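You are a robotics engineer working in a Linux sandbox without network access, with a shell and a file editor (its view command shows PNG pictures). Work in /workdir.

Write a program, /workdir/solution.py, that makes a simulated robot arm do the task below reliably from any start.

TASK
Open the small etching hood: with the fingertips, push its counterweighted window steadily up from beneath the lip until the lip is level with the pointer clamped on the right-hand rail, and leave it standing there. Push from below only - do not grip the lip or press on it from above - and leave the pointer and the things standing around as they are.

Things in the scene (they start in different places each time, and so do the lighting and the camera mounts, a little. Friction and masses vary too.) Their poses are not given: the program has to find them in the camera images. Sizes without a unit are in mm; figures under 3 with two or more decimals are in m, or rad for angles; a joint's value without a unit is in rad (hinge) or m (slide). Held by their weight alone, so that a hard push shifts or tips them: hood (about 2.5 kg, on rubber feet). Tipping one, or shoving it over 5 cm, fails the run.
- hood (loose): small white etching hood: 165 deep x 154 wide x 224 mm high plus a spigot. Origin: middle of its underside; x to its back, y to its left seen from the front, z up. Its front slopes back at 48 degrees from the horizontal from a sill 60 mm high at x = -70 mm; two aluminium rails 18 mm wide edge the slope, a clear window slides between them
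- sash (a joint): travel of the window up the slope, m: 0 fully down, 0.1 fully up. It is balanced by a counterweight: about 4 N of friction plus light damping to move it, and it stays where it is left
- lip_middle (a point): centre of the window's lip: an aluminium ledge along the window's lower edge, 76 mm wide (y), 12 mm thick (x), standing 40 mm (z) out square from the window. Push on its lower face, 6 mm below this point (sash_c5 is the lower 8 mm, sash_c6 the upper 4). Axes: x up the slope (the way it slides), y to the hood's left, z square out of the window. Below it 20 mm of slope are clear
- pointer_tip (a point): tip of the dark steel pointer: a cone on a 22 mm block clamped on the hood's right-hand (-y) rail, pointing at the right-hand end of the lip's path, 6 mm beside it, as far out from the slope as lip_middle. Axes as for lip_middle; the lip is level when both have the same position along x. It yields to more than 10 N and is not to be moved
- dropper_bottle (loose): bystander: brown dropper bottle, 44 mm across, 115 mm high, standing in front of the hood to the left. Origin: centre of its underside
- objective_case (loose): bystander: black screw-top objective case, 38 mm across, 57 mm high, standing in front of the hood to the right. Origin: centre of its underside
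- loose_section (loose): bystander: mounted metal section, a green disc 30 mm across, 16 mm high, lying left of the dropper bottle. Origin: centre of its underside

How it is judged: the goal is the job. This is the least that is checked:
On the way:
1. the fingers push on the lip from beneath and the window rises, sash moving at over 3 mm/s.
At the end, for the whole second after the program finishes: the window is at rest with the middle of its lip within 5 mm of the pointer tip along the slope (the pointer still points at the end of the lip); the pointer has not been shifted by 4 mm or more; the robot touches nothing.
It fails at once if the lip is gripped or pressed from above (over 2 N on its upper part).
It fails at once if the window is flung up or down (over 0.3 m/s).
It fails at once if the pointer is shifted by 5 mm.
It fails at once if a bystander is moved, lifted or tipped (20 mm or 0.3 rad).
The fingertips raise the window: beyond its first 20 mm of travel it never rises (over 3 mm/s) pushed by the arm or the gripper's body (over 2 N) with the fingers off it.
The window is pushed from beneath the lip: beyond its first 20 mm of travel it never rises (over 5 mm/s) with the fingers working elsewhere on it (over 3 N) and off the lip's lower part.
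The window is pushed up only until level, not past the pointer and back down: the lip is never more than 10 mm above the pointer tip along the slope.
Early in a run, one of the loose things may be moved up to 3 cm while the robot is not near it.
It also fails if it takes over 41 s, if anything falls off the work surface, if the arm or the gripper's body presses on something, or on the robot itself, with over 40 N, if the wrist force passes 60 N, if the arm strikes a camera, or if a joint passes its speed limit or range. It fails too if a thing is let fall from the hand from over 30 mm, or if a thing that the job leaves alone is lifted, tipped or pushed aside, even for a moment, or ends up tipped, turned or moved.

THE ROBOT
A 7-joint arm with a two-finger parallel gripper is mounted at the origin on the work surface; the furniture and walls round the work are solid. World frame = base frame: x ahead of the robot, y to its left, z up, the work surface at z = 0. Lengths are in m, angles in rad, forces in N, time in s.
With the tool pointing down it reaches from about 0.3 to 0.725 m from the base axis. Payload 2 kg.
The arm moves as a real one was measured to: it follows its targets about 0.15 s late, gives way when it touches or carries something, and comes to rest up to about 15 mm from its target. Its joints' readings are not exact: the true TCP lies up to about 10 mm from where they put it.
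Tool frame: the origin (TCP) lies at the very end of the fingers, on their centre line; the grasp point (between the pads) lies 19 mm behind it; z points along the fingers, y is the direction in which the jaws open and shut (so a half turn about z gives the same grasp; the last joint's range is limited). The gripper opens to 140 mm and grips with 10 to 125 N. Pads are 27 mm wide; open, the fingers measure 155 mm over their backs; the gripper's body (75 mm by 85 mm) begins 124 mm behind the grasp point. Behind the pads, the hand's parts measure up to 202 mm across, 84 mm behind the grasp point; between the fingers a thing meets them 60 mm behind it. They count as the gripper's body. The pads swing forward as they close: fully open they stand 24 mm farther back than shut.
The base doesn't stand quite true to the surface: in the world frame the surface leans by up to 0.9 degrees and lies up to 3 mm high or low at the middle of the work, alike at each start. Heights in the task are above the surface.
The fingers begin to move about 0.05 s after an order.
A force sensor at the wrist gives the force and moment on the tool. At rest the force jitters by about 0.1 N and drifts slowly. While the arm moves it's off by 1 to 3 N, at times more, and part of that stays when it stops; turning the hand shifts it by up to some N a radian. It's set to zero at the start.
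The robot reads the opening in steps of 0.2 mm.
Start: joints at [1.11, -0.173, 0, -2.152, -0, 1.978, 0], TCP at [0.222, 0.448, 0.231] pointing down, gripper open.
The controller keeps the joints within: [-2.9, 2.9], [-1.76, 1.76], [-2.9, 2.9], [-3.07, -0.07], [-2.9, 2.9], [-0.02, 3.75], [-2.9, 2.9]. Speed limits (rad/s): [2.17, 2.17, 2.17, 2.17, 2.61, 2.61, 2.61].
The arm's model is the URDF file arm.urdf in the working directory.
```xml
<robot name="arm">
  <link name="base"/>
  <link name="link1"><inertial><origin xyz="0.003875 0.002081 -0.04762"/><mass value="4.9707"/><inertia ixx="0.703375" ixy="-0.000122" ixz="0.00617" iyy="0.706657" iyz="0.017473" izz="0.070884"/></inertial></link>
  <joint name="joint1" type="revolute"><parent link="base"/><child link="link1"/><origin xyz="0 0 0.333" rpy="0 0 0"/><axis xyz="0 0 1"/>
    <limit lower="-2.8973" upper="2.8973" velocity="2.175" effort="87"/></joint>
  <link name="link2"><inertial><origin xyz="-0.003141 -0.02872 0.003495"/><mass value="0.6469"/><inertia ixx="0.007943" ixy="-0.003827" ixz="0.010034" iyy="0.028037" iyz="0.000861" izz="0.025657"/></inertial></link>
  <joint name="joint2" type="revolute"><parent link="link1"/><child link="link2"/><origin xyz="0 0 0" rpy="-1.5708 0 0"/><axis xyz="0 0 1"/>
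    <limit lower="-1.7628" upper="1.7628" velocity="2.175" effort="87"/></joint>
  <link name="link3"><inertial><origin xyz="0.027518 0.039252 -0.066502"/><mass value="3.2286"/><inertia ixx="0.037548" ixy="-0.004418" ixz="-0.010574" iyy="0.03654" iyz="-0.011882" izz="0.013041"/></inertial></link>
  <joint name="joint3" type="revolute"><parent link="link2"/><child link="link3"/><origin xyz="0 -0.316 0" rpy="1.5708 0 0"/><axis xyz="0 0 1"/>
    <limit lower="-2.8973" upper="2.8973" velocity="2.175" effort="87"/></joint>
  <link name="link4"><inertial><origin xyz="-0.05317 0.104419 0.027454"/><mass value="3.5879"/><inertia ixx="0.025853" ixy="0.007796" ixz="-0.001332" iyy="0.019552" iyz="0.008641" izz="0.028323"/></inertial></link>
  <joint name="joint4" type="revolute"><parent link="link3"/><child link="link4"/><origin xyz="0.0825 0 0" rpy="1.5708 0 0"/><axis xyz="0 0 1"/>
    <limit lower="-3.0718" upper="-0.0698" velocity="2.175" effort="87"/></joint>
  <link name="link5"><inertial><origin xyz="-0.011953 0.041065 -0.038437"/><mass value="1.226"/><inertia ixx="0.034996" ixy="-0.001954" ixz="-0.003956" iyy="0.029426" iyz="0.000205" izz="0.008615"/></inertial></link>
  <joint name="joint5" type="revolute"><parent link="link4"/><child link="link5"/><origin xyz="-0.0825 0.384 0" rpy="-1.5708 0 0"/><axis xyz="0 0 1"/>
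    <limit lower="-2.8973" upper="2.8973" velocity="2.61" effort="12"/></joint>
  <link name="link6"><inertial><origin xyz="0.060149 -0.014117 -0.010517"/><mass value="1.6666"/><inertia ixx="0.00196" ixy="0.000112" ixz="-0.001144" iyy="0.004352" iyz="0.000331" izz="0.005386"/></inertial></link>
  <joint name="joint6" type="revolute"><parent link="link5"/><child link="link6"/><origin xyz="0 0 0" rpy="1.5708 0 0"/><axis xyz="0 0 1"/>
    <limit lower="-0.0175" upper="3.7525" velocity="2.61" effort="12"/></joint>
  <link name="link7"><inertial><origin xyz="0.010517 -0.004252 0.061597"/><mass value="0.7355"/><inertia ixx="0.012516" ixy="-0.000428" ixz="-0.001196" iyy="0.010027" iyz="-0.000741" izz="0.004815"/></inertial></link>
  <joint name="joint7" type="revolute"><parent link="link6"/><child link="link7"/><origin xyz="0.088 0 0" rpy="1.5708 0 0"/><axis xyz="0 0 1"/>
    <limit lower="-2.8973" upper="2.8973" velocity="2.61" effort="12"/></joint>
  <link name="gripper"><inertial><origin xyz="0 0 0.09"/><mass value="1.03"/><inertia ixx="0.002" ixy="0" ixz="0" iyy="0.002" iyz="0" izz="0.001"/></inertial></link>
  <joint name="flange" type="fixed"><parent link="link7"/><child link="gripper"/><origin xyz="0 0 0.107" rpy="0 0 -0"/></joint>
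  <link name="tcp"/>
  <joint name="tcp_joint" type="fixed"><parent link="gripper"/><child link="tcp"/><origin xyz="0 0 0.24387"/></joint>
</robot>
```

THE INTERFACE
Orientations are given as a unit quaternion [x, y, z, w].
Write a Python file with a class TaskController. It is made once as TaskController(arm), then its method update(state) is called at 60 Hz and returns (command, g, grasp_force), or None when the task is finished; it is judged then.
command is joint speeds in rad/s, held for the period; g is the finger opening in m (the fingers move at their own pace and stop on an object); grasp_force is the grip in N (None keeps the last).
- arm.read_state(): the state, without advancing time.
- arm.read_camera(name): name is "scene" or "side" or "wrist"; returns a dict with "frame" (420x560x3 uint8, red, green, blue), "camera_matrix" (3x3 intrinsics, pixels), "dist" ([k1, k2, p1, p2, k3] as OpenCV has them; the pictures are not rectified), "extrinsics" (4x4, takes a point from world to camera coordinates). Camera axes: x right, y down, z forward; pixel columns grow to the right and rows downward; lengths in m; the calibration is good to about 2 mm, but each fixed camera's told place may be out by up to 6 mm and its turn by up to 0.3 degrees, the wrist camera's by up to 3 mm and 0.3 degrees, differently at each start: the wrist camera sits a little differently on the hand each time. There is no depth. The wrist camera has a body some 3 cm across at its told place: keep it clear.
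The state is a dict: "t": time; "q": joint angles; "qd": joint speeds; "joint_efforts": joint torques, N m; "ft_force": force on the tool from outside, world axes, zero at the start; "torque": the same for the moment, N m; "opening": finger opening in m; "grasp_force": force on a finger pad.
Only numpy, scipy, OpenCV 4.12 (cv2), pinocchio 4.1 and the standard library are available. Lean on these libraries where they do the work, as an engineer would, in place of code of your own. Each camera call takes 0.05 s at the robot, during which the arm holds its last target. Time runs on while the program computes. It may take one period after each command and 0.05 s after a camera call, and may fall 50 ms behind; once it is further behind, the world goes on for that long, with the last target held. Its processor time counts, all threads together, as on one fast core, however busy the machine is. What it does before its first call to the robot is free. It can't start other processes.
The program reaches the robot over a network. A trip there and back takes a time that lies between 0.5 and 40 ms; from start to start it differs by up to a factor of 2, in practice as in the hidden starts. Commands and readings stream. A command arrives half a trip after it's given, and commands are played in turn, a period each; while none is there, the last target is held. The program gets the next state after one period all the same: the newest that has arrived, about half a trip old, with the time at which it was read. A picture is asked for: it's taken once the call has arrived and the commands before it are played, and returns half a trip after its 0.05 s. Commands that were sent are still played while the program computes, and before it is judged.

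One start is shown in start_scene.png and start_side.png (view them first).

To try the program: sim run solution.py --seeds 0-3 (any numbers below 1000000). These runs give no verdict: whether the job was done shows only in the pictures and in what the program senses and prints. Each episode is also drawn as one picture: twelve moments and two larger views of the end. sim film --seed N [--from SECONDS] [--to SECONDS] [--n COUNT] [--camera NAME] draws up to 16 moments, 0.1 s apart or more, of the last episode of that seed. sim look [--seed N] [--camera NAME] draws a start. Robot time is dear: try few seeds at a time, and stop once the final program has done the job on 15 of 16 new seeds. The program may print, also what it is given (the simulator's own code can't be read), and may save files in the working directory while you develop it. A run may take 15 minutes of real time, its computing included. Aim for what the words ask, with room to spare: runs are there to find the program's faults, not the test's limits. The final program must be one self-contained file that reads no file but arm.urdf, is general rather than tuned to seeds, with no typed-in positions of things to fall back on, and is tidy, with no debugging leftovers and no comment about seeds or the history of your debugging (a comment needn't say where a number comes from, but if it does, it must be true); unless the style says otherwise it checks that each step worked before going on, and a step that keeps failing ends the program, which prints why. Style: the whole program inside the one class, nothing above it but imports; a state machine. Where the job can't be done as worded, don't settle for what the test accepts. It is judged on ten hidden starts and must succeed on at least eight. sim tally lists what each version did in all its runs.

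View /workdir/start_scene.png

View /workdir/start_side.png

```bash
cd /workdir; ls -la; sim --help; sim run --help; sim look --help; sim film --help; nproc; python3 -V
```

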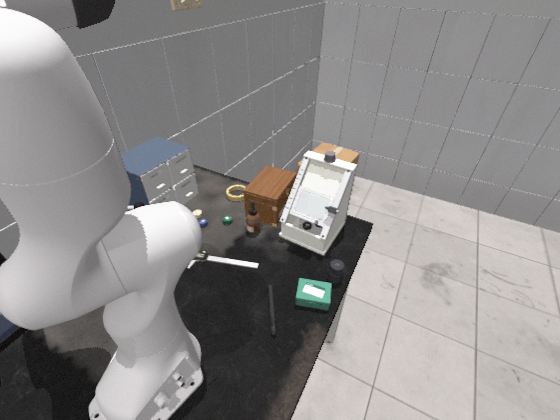

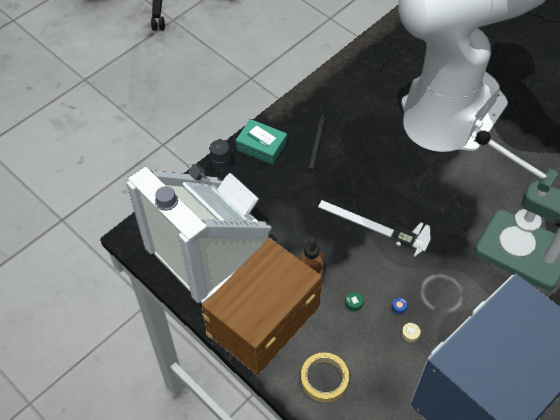

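```text
total 712
drwxr-xr-x  3 agent agent   4096 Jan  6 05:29 .
drwxr-xr-x 23 root  root    4096 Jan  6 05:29 ..
-rw-r--r--  1 agent agent   3564 Jan  1  1970 arm.urdf
drwxr-xr-x  2 agent agent   4096 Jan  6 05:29 pics
-rw-r--r--  1 agent agent 358021 Jan  1  1970 start_scene.png
-rw-r--r--  1 agent agent 348177 Jan  1  1970 start_side.png
usage: sim [-h] {run,look,film,tally} ...

positional arguments:
  {run,look,film,tally}

options:
  -h, --help            show this help message and exit
usage: sim run [-h] [--seeds SEEDS] [--film] program

positional arguments:
  program

options:
  -h, --help     show this help message and exit
  --seeds SEEDS
  --film
usage: sim look [-h] [--seed SEED] [--camera CAMERA]

options:
  -h, --help       show this help message and exit
  --seed SEED
  --camera CAMERA
usage: sim film [-h] [--seed SEED] [--from START] [--to STOP] [--n N]
                [--camera CAMERA]

options:
  -h, --help       show this help message and exit
  --seed SEED
  --from START
  --to STOP
  --n N
  --camera CAMERA
4
Python 3.13.15
```

```bash
cd /workdir; for s in 1 2 3; do sim look --seed $s; done; sim look --seed 1 --camera wrist; ls pics; sim tally
```

```text
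picture: /workdir/pics/look_1.png
picture: /workdir/pics/look_2.png
picture: /workdir/pics/look_3.png
picture: /workdir/pics/look_4.png
look_1.png
look_2.png
look_3.png
look_4.png
no runs yet
```

View /workdir/pics/look_1.png

View /workdir/pics/look_2.png

View /workdir/pics/look_3.png

View /workdir/pics/look_4.png

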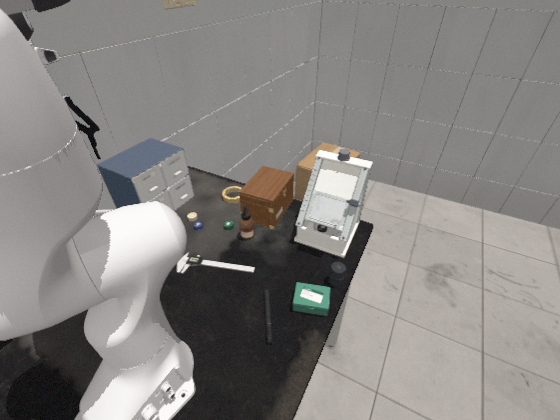

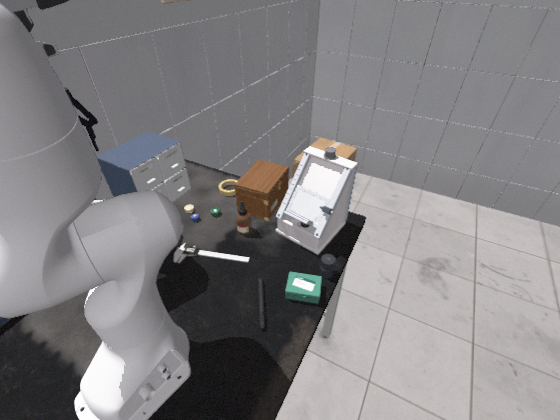

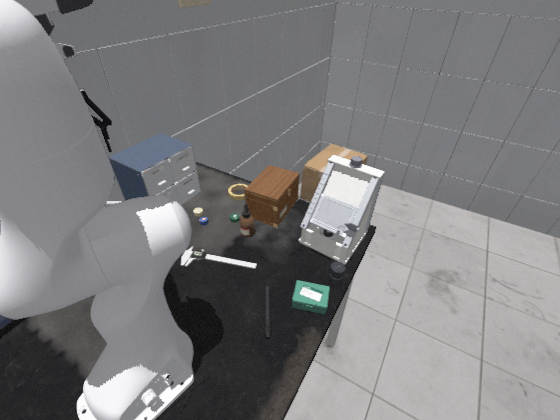

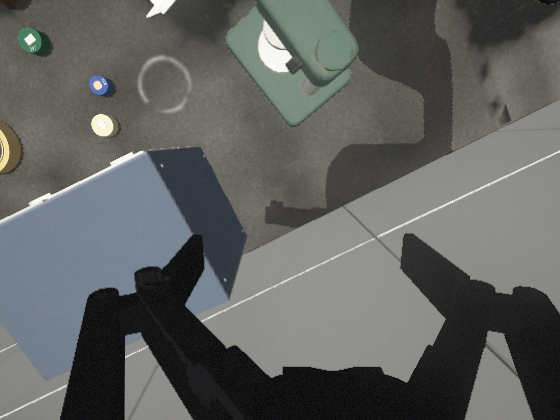

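```bash
cd /workdir; mkdir -p dev data; cat > dev/p0.py <<'E'
import numpy as np, pickle, time, os
class TaskController:
    def __init__(s, arm):
        s.arm=arm
    def update(s, st):
        d={n:s.arm.read_camera(n) for n in ('scene','side','wrist')}
        d['st']=st
        np.set_printoptions(precision=4,suppress=True)
        print(st)
        for n in ('scene','side','wrist'):
            c=d[n]; print(n,list(c.keys()),c['camera_matrix'],c['dist'],np.linalg.inv(c['extrinsics']))
        pickle.dump(d,open('data/p0_%d.pkl'%len(os.listdir('data')),'wb'))
        return None
E
sim run dev/p0.py --seeds 0; ls data pics
```

```text
seed 0: ran (1.46 s)
  peaks (forces smoothed over 0.04 s; joint_speed as a share of its limit): {'wrist_N': 0.05, 'joint_speed': 0.0}
  printed:
    {'t': 0.0, 'q': array([ 1.11  , -0.1744,  0.    , -2.1543, -0.    ,  1.9784,  0.    ]), 'qd': array([-0.0006, -0.0006, -0.0005, -0.0007,  0.0002,  0.0012,  0.0002]), 'joint_efforts': array([ -0.0671, -26.2299,  -0.2339,  24.2218,   0.645 ,   2.6462,
             0.0546]), 'ft_force': array([0., 0., 0.]), 'torque': array([-0.0029, -0.0019, -0.0044]), 'grasp_force': 0.0, 'opening': 0.139941}
    scene ['frame', 'camera_matrix', 'dist', 'extrinsics'] [[295.866    0.     279.9408]
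     [  0.     295.866  209.6913]
     [  0.       0.       1.    ]] [-0.0051  0.      0.      0.      0.    ] [[ 0.4531 -0.5799  0.677  -0.1251]
     [-0.8907 -0.2645  0.3696 -0.3703]
     [-0.0352 -0.7705 -0.6364  0.6262]
     [ 0.      0.      0.      1.    ]]
    side ['frame', 'camera_matrix', 'dist', 'extrinsics'] [[779.7746   0.     271.7084]
     [  0.     779.7746 210.703 ]
     [  0.       0.       1.    ]] [0.1279 0.     0.     0.     0.    ] [[-0.7161  0.5852 -0.3804  0.9442]
     [ 0.698   0.6012 -0.3892  0.4513]
     [ 0.001  -0.5442 -0.8389  1.2065]
     [ 0.      0.      0.      1.    ]]
    wrist ['frame', 'camera_matrix', 'dist', 'extrinsics'] [[300.4794   0.     279.0329]
     [  0.     300.4794 206.8011]
     [  0.       0.       1.    ]] [0.0068 0.     0.     0.     0.    ] [[-0.8957  0.4318  0.1061  0.2027]
     [ 0.4446  0.8697  0.2143  0.3668]
     [ 0.0003  0.2391 -0.971   0.456 ]
     [ 0.      0.      0.      1.    ]]
1 run
data:
p0_0.pkl

pics:
look_1.png
look_2.png
look_3.png
look_4.png
```

```bash
cd /workdir; cat > dev/a.py <<'E'
import numpy as np, pickle, cv2, pinocchio as pin
np.set_printoptions(precision=4,suppress=True)
d=pickle.load(open('data/p0_0.pkl','rb'))
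m=pin.buildModelFromUrdf('arm.urdf');da=m.createData()
pin.framesForwardKinematics(m,da,d['st']['q']);T=da.oMf[m.getFrameId('tcp')].homogeneous
print(T); print(np.linalg.inv(T)@np.linalg.inv(d['wrist']['extrinsics']))
def ray(c,uv,z):
    p=cv2.undistortPoints(np.array([[uv]],float),c['camera_matrix'],np.array(c['dist']))[0,0]
    W=np.linalg.inv(c['extrinsics']);r=W[:3,:3]@[*p,1];return W[:3,3]+r*(z-W[2,3])/r[2]
for n,uv,z in [('scene',(281,235),0),('scene',(324,255),0),('scene',(330,156),.245),('side',(166,195),.245),('scene',(253,230),0),('scene',(336,280),0),('side',(312,245),.115),('side',(219,148),.057)]:
    print(n,uv,ray(d[n],uv,z))
a=cv2.resize(d['scene']['frame'][135:275,250:390],None,fx=6,fy=6,interpolation=cv2.INTER_CUBIC)
b=cv2.resize(d['side']['frame'][130:340,110:320],None,fx=4,fy=4,interpolation=cv2.INTER_CUBIC)
cv2.imwrite('pics/z.png',np.hstack([a,b])[...,::-1])
E
python3 dev/a.py
```

View /workdir/pics/z.png

```text
[[ 0.4447  0.8957 -0.0007  0.2219]
 [ 0.8957 -0.4447 -0.0014  0.447 ]
 [-0.0015 -0.     -1.      0.2305]
 [ 0.      0.      0.      1.    ]]
[[-0.      0.9706  0.2406 -0.0806]
 [-1.      0.     -0.0003  0.0184]
 [-0.0003 -0.2406  0.9706 -0.2254]
 [ 0.      0.      0.      1.    ]]
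scene (281, 235) [ 0.4357 -0.0639  0.    ]
scene (324, 255) [ 0.4154 -0.2085  0.    ]
scene (330, 156) [ 0.5265 -0.1679  0.245 ]
side (166, 195) [ 0.6013 -0.1242  0.245 ]
scene (253, 230) [0.4188 0.0244 0.    ]
scene (336, 280) [ 0.3486 -0.2659  0.    ]
side (312, 245) [0.4486 0.038  0.115 ]
side (219, 148) [ 0.3962 -0.2491  0.057 ]
```

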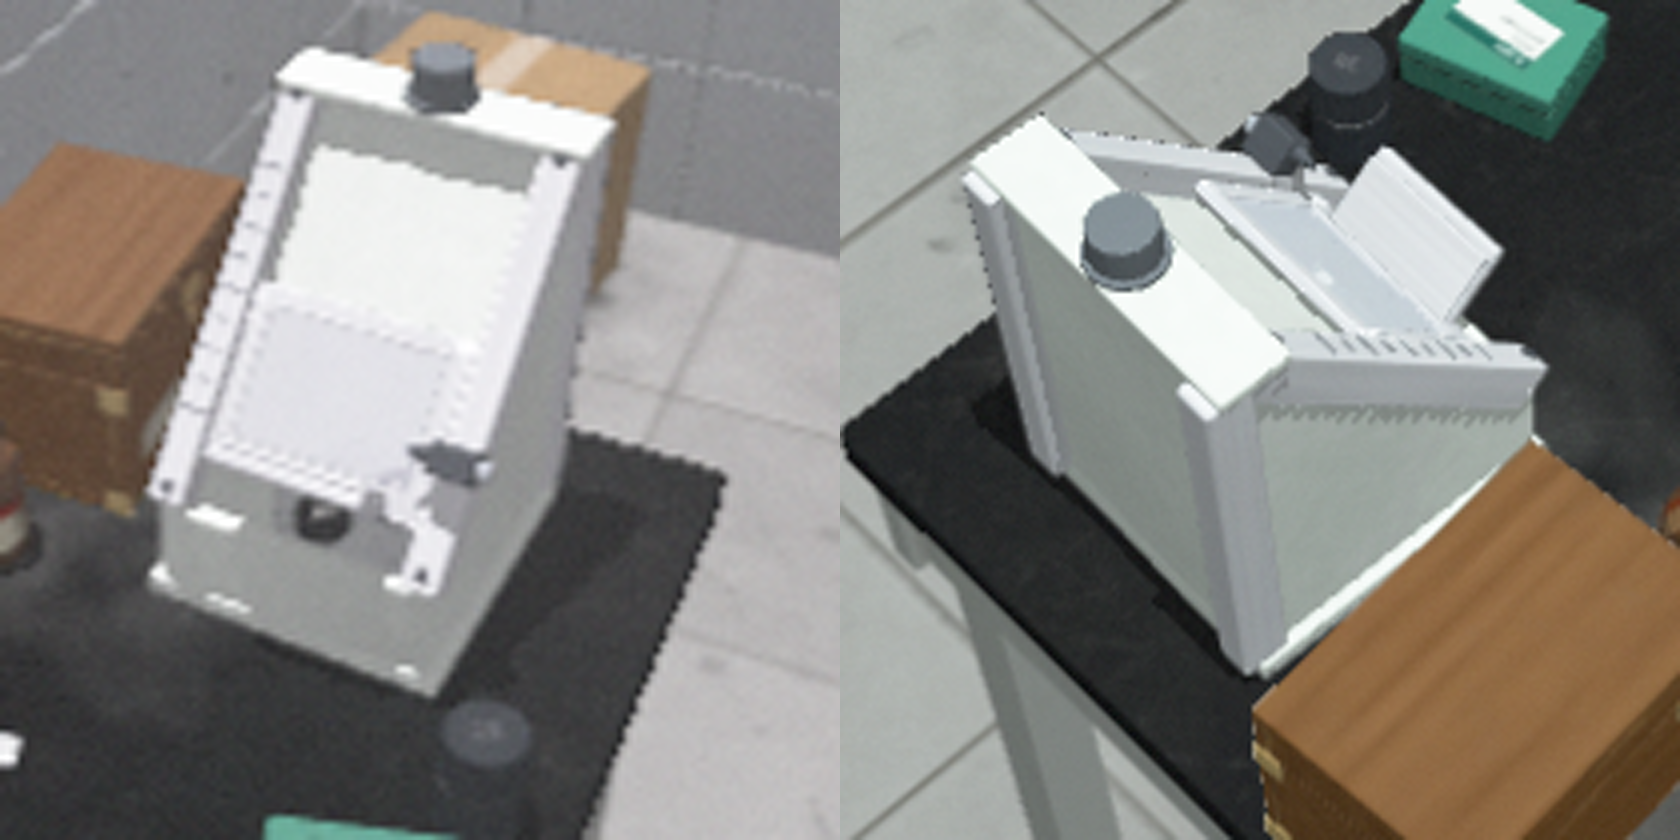

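```bash
cd /workdir; cat > dev/b.py <<'E'
exec(open('dev/a.py').read().split('for n,uv')[0])
def tri(obs):
    A=[];b=[]
    for c,uv in obs:
        p=cv2.undistortPoints(np.array([[uv]],float),c['camera_matrix'],np.array(c['dist']))[0,0]
        W=np.linalg.inv(c['extrinsics']);r=W[:3,:3]@[*p,1];r/=np.linalg.norm(r);M=np.eye(3)-np.outer(r,r);A.append(M);b.append(M@W[:3,3])
    x,res,*_=np.linalg.lstsq(np.vstack(A),np.hstack(b));return x,np.sqrt(res)
S=lambda x,y:(d['scene'],(250+(x+.5)/6-.5,135+(y+.5)/6-.5));D=lambda x,y:(d['side'],(110+(x-840+.5)/4-.5,130+(y+.5)/4-.5))
print('spig',tri([S(443,55),D(1122,222)]))
print('top FL',tri([S(277,75),D(1288,355)]))
print('top FR',tri([S(585,150),D(1040,115)]))
print('screw BL',tri([S(167,487),D(1530,355)]))
print('lipL',tri([S(207,452),D(1502,252)]))
print('lipR',tri([S(362,492),D(1388,150)]))
print('ptr',tri([S(455,462),D(1275,143)]))
E
python3 dev/b.py
```

```text
[[ 0.4447  0.8957 -0.0007  0.2219]
 [ 0.8957 -0.4447 -0.0014  0.447 ]
 [-0.0015 -0.     -1.      0.2305]
 [ 0.      0.      0.      1.    ]]
[[-0.      0.9706  0.2406 -0.0806]
 [-1.      0.     -0.0003  0.0184]
 [-0.0003 -0.2406  0.9706 -0.2254]
 [ 0.      0.      0.      1.    ]]
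spig (array([ 0.5765, -0.1269,  0.2462]), array([0.0061]))
top FL (array([ 0.5644, -0.0496,  0.2264]), array([0.0059]))
top FR (array([ 0.5574, -0.2014,  0.2241]), array([0.0062]))
screw BL (array([ 0.4313, -0.0532,  0.0752]), array([0.0055]))
lipL (array([ 0.4209, -0.0809,  0.1141]), array([0.0052]))
lipR (array([ 0.4205, -0.1544,  0.1163]), array([0.008]))
ptr (array([ 0.4536, -0.187 ,  0.12  ]), array([0.0049]))
```

```bash
cd /workdir; cat > dev/k.py <<'E'
import numpy as np, pinocchio as pin
from scipy.optimize import least_squares
from scipy.spatial.transform import Rotation as Rot
np.set_printoptions(precision=2,suppress=True,linewidth=200)
m=pin.buildModelFromUrdf('arm.urdf');da=m.createData();fid=m.getFrameId('tcp')
lo=m.lowerPositionLimit+.08;hi=m.upperPositionLimit-.08
def fk(q):
    pin.framesForwardKinematics(m,da,q);return da.oMf[fid]
def sols(p,R,n=40):
    out=[];rng=np.random.default_rng(0)
    for i in range(n):
        q0=rng.uniform(lo,hi)
        def f(q):
            T=fk(q);return np.r_[T.translation-p,.3*pin.log3(R.T@T.rotation)]
        r=least_squares(f,q0,bounds=(lo,hi),max_nfev=60)
        if r.cost<1e-8:
            fk(r.x);out.append((r.x,da.oMi[4].translation.copy(),da.oMi[6].translation.copy()))
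    return out
if __name__=='__main__':
  p=np.array([.435,-.12,.10])
  for pitch in (30,40,48,55):
   for roll in (0,90,180,270):
    R=(Rot.from_euler('y',-pitch,degrees=True)*Rot.from_euler('x',180,degrees=True)*Rot.from_euler('z',roll,degrees=True)).as_matrix()
    s=sols(p,R);print(pitch,roll,R[:,2],len(s))
    s.sort(key=lambda a:-a[0][3])
    for a in s[:1]+s[-1:]:print('    ',*a)
E
python3 dev/k.py
```

```text
30 0 [ 0.5  -0.   -0.87] 20
     [-0.16 -0.16 -0.45 -2.58 -2.42  3.49  1.87] [ 0.02 -0.04  0.66] [ 0.28 -0.2   0.42]
     [ 0.22 -0.52 -0.86 -2.99 -0.8   3.04  0.13] [-0.09 -0.08  0.63] [ 0.18 -0.13  0.36]
30 90 [ 0.5  -0.   -0.87] 22
     [ 0.26 -0.19 -0.79 -2.53 -2.73  3.46 -2.49] [ 0.01 -0.06  0.65] [ 0.31 -0.19  0.43]
     [ 0.22 -0.52 -0.86 -2.99 -0.81  3.04  1.7 ] [-0.09 -0.08  0.63] [ 0.18 -0.13  0.36]
30 180 [ 0.5  -0.   -0.87] 21
     [-2.45  0.33  2.17 -2.53  2.78  3.46 -0.01] [-0.   -0.09  0.65] [ 0.34 -0.12  0.45]
     [-0.16 -0.43 -0.04 -2.99  0.84  3.03  2.12] [-0.06  0.01  0.65] [ 0.22 -0.05  0.38]
30 270 [ 0.5  -0.   -0.87] 17
     [ 0.23 -0.19 -0.77 -2.54 -2.7   3.46  0.62] [ 0.01 -0.06  0.65] [ 0.3  -0.19  0.43]
     [ 0.26 -0.54 -0.93 -2.98 -0.91  3.01 -1.36] [-0.1  -0.09  0.63] [ 0.18 -0.14  0.36]
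40 0 [ 0.64 -0.   -0.77] 9
     [ 0.47 -0.56 -1.3  -2.84 -2.17  3.14  1.25] [-0.1  -0.14  0.61] [ 0.19 -0.2   0.35]
     [-1.14 -0.76  1.   -2.99  1.89  2.46 -1.73] [-0.01  0.2   0.59] [ 0.22 -0.03  0.38]
40 90 [ 0.64 -0.   -0.77] 19
     [ 0.47 -0.45 -1.1  -2.7  -2.81  3.23 -2.59] [-0.06 -0.11  0.63] [ 0.24 -0.19  0.4 ]
     [ 2.    0.76 -2.14 -2.99  1.89  2.46 -0.16] [-0.01  0.2   0.59] [ 0.22 -0.03  0.38]
40 180 [ 0.64 -0.   -0.77] 16
     [ 0.48 -0.45 -1.1  -2.71 -2.81  3.23 -1.02] [-0.06 -0.11  0.63] [ 0.24 -0.2   0.4 ]
     [-2.63  1.31  1.58 -2.99 -1.89  2.46 -2.57] [-0.22 -0.22  0.42] [ 0.15 -0.17  0.32]
40 270 [ 0.64 -0.   -0.77] 11
     [-2.71  0.43  2.33 -2.71  2.75  3.23  1.52] [-0.05 -0.09  0.64] [ 0.28 -0.12  0.43]
     [-2.62  1.18  1.61 -2.98 -1.88  2.58 -0.94] [-0.21 -0.22  0.46] [ 0.15 -0.17  0.32]
48 0 [ 0.74 -0.   -0.67] 13
     [ 0.53 -0.71 -1.36 -2.83 -2.81  3.06  1.83] [-0.12 -0.17  0.58] [ 0.19 -0.2   0.35]
     [ 2.52  0.47 -2.77 -2.99  2.22  2.73 -2.34] [-0.04  0.07  0.65] [ 0.22 -0.06  0.38]
48 90 [ 0.74 -0.   -0.67] 13
     [ 0.36 -0.52 -0.86 -2.84  2.75  3.05 -1.75] [-0.08 -0.1   0.63] [ 0.23 -0.14  0.4 ]
     [ 2.51  0.47 -2.77 -2.99  2.22  2.73 -0.76] [-0.04  0.07  0.65] [ 0.22 -0.06  0.38]
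48 180 [ 0.74 -0.   -0.67] 16
     [-2.75  0.53  2.22 -2.83  2.81  3.06 -0.28] [-0.08 -0.11  0.63] [ 0.23 -0.14  0.4 ]
     [ 2.51  0.47 -2.77 -2.99  2.22  2.73  0.8 ] [-0.04  0.07  0.65] [ 0.22 -0.06  0.38]
48 270 [ 0.74 -0.   -0.67] 17
     [ 0.53 -0.71 -1.36 -2.83 -2.82  3.06  0.26] [-0.12 -0.17  0.58] [ 0.19 -0.2   0.35]
     [ 2.51  0.47 -2.77 -2.99  2.22  2.73  2.38] [-0.04  0.07  0.65] [ 0.22 -0.06  0.38]
55 0 [ 0.82 -0.   -0.57] 8
     [ 0.52 -1.01 -1.67 -2.91 -2.82  2.93  1.43] [-0.2  -0.21  0.49] [ 0.14 -0.21  0.29]
     [-2.72  1.28  1.24 -2.99 -2.5   2.78  0.77] [-0.25 -0.2   0.4 ] [ 0.11 -0.18  0.25]
55 90 [ 0.82 -0.   -0.57] 7
     [ 0.44 -0.66 -1.16 -2.91  2.81  2.93 -2.08] [-0.12 -0.14  0.6 ] [ 0.19 -0.16  0.36]
     [ 0.03 -0.46 -0.52 -2.99  2.49  2.77 -1.41] [-0.08 -0.04  0.65] [ 0.2  -0.11  0.37]
55 180 [ 0.82 -0.   -0.57] 12
     [ 0.52 -1.01 -1.67 -2.91 -2.82  2.93 -1.71] [-0.2  -0.21  0.49] [ 0.14 -0.21  0.29]
     [-2.73  1.3   1.23 -2.99 -2.49  2.77 -2.4 ] [-0.25 -0.2   0.39] [ 0.11 -0.18  0.25]
55 270 [ 0.82 -0.   -0.57] 9
     [ 0.52 -1.01 -1.67 -2.91 -2.81  2.93 -0.15] [-0.2  -0.21  0.49] [ 0.14 -0.21  0.29]
     [ 0.05 -0.47 -0.55 -2.99  2.5   2.78  1.72] [-0.08 -0.05  0.65] [ 0.2  -0.11  0.37]
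```

```bash
cd /workdir; cat > dev/k2.py <<'E'
from k import *
def toolR(yaw,a,b,camup):
    c,s=np.cos(np.radians(48)),np.sin(np.radians(48))
    Rz=Rot.from_euler('z',yaw).as_matrix()
    u=Rz@[c,0,s];y=Rz@[0,1,0];n=Rz@[-s,0,c]
    a,b=np.radians([a,b])
    d=(-n*np.cos(a)+y*np.sin(a))*np.cos(b)+u*np.sin(b)
    x=-u if camup else u
    x=x-d*(x@d);x/=np.linalg.norm(x)
    return np.c_[x,np.cross(d,x),d],u
if __name__=='__main__':
 for yaw in (-.3,-.05,.2):
  for a in (25,35,45):
   for camup in (1,0):
    R,u=toolR(yaw,a,5,camup)
    s=[x for x in sols(np.array([.435,-.12,.10]),R,60) if abs(x[0][0])<1.7 and abs(x[0][2])<1.7];print(yaw,a,camup,R[:,2],len(s))
    s.sort(key=lambda a:-np.min(np.minimum(a[0]-lo,hi-a[0])))
    for x in s[:2]:print('    ',*x)
E
cd dev; cp ../arm.urdf .; python3 k2.py
```

```text
-0.3 25 1 [ 0.82  0.19 -0.54] 7
     [ 0.63 -0.96 -1.48 -2.76  2.52  3.19 -0.3 ] [-0.16 -0.22  0.52] [ 0.2  -0.23  0.35]
     [ 0.39 -0.62 -1.1  -2.94  1.94  2.86  0.59] [-0.11 -0.13  0.61] [ 0.19 -0.15  0.36]
-0.3 25 0 [ 0.82  0.19 -0.54] 8
     [ 0.64 -0.98 -1.53 -2.74  2.63  3.2   2.69] [-0.16 -0.22  0.51] [ 0.19 -0.24  0.34]
     [ 0.43 -0.66 -1.14 -2.93  1.95  2.9  -2.59] [-0.12 -0.14  0.6 ] [ 0.19 -0.16  0.36]
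-0.3 35 1 [ 0.8   0.35 -0.48] 11
     [ 0.27 -0.37 -1.13 -2.9   1.53  2.46  0.91] [-0.06 -0.09  0.64] [ 0.17 -0.19  0.34]
     [-0.31 -0.19 -0.53 -2.9   1.62  2.24  0.91] [-0.   -0.04  0.66] [ 0.17 -0.19  0.34]
-0.3 35 0 [ 0.8   0.35 -0.48] 8
     [ 0.73 -1.27 -1.67 -2.56  2.53  3.47  2.61] [-0.17 -0.26  0.42] [ 0.2  -0.3   0.31]
     [ 0.01 -0.25 -0.86 -2.9   1.58  2.33 -2.23] [-0.02 -0.06  0.65] [ 0.17 -0.19  0.34]
-0.3 45 1 [ 0.76  0.5  -0.41] 7
     [-0.26  0.04 -0.69 -2.75  1.46  1.95  0.94] [ 0.06 -0.07  0.65] [ 0.18 -0.25  0.32]
     [-0.28  0.04 -0.68 -2.75  1.46  1.95  0.94] [ 0.06 -0.07  0.65] [ 0.18 -0.25  0.32]
-0.3 45 0 [ 0.76  0.5  -0.41] 8
     [ 0.44  0.17 -1.39 -2.75  1.52  1.82 -2.21] [ 0.1  -0.04  0.64] [ 0.18 -0.25  0.32]
     [-1.13  0.03  0.17 -2.75  1.44  1.98 -2.2 ] [ 0.05 -0.08  0.65] [ 0.18 -0.25  0.32]
-0.05 25 1 [ 0.75  0.38 -0.54] 7
     [-1.19 -0.19  0.38 -2.86  1.57  2.14  0.9 ] [ 0.03 -0.    0.66] [ 0.19 -0.19  0.35]
     [-1.07 -0.19  0.26 -2.86  1.56  2.16  0.9 ] [ 0.03 -0.01  0.66] [ 0.19 -0.19  0.35]
-0.05 25 0 [ 0.75  0.38 -0.54] 8
     [-0.81 -0.18  0.01 -2.86  1.54  2.2  -2.24] [ 0.02 -0.02  0.66] [ 0.19 -0.19  0.35]
     [-0.75 -0.18 -0.06 -2.86  1.53  2.21 -2.24] [ 0.01 -0.02  0.66] [ 0.19 -0.19  0.35]
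-0.05 35 1 [ 0.69  0.54 -0.48] 9
     [ 0.65  0.74 -1.58 -2.69  1.67  1.35  0.91] [0.22 0.06 0.57] [ 0.2  -0.25  0.34]
     [-0.51 -0.   -0.4  -2.7   1.34  2.02  0.95] [ 0.05 -0.06  0.65] [ 0.2  -0.25  0.34]
-0.05 35 0 [ 0.69  0.54 -0.48] 7
     [ 0.65  0.62 -1.57 -2.69  1.62  1.46 -2.24] [0.2  0.05 0.59] [ 0.2  -0.26  0.34]
     [-0.77 -0.   -0.14 -2.7   1.34  2.02 -2.2 ] [ 0.05 -0.06  0.65] [ 0.2  -0.25  0.34]
-0.05 45 1 [ 0.62  0.67 -0.41] 6
     [ 0.41  1.02 -1.43 -2.5   1.68  0.99  0.89] [0.28 0.04 0.49] [ 0.22 -0.31  0.32]
     [ 0.22  0.49 -1.2  -2.51  1.42  1.47  0.9 ] [ 0.19 -0.04  0.6 ] [ 0.22 -0.31  0.32]
-0.05 45 0 [ 0.62  0.67 -0.41] 6
     [ 0.11  0.39 -1.09 -2.51  1.37  1.57 -2.23] [ 0.16 -0.06  0.61] [ 0.22 -0.31  0.32]
     [ 0.44  1.19 -1.47 -2.51  1.78  0.83 -2.23] [0.3  0.05 0.44] [ 0.22 -0.31  0.32]
0.2 25 1 [ 0.63  0.56 -0.54] 9
     [ 0.68  1.04 -1.62 -2.65  1.74  1.12  0.85] [0.26 0.11 0.5 ] [ 0.22 -0.26  0.35]
     [ 0.76  0.24 -1.65 -2.66  1.38  1.84  0.86] [ 0.11 -0.01  0.64] [ 0.22 -0.26  0.35]
0.2 25 0 [ 0.63  0.56 -0.54] 15
     [ 0.72  0.48 -1.61 -2.65  1.49  1.62 -2.31] [0.16 0.03 0.61] [ 0.22 -0.26  0.35]
     [ 0.68  1.16 -1.62 -2.66  1.8   1.01 -2.27] [0.28 0.12 0.46] [ 0.21 -0.26  0.35]
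0.2 35 1 [ 0.54  0.69 -0.48] 5
     [-0.14  0.22 -0.78 -2.48  1.19  1.77  0.92] [ 0.12 -0.08  0.63] [ 0.24 -0.31  0.34]
     [-0.68  0.16 -0.24 -2.48  1.13  1.86  0.95] [ 0.09 -0.1   0.63] [ 0.24 -0.31  0.34]
0.2 35 0 [ 0.54  0.69 -0.48] 6
     [ 0.26  0.42 -1.21 -2.46  1.32  1.56 -2.28] [ 0.17 -0.03  0.61] [ 0.24 -0.31  0.34]
     [ 0.14  0.32 -1.07 -2.47  1.26  1.66 -2.26] [ 0.15 -0.05  0.62] [ 0.24 -0.31  0.34]
0.2 45 1 [ 0.43  0.81 -0.41] 1
     [-1.18  0.34  0.26 -2.3   0.93  1.79  1.05] [ 0.09 -0.16  0.61] [ 0.26 -0.36  0.31]
0.2 45 0 [ 0.43  0.81 -0.41] 7
     [-0.88  0.33 -0.06 -2.29  1.    1.72 -2.13] [ 0.11 -0.14  0.61] [ 0.26 -0.36  0.31]
     [-1.47  0.38  0.55 -2.31  0.86  1.86 -2.04] [ 0.06 -0.18  0.6 ] [ 0.26 -0.35  0.31]
```

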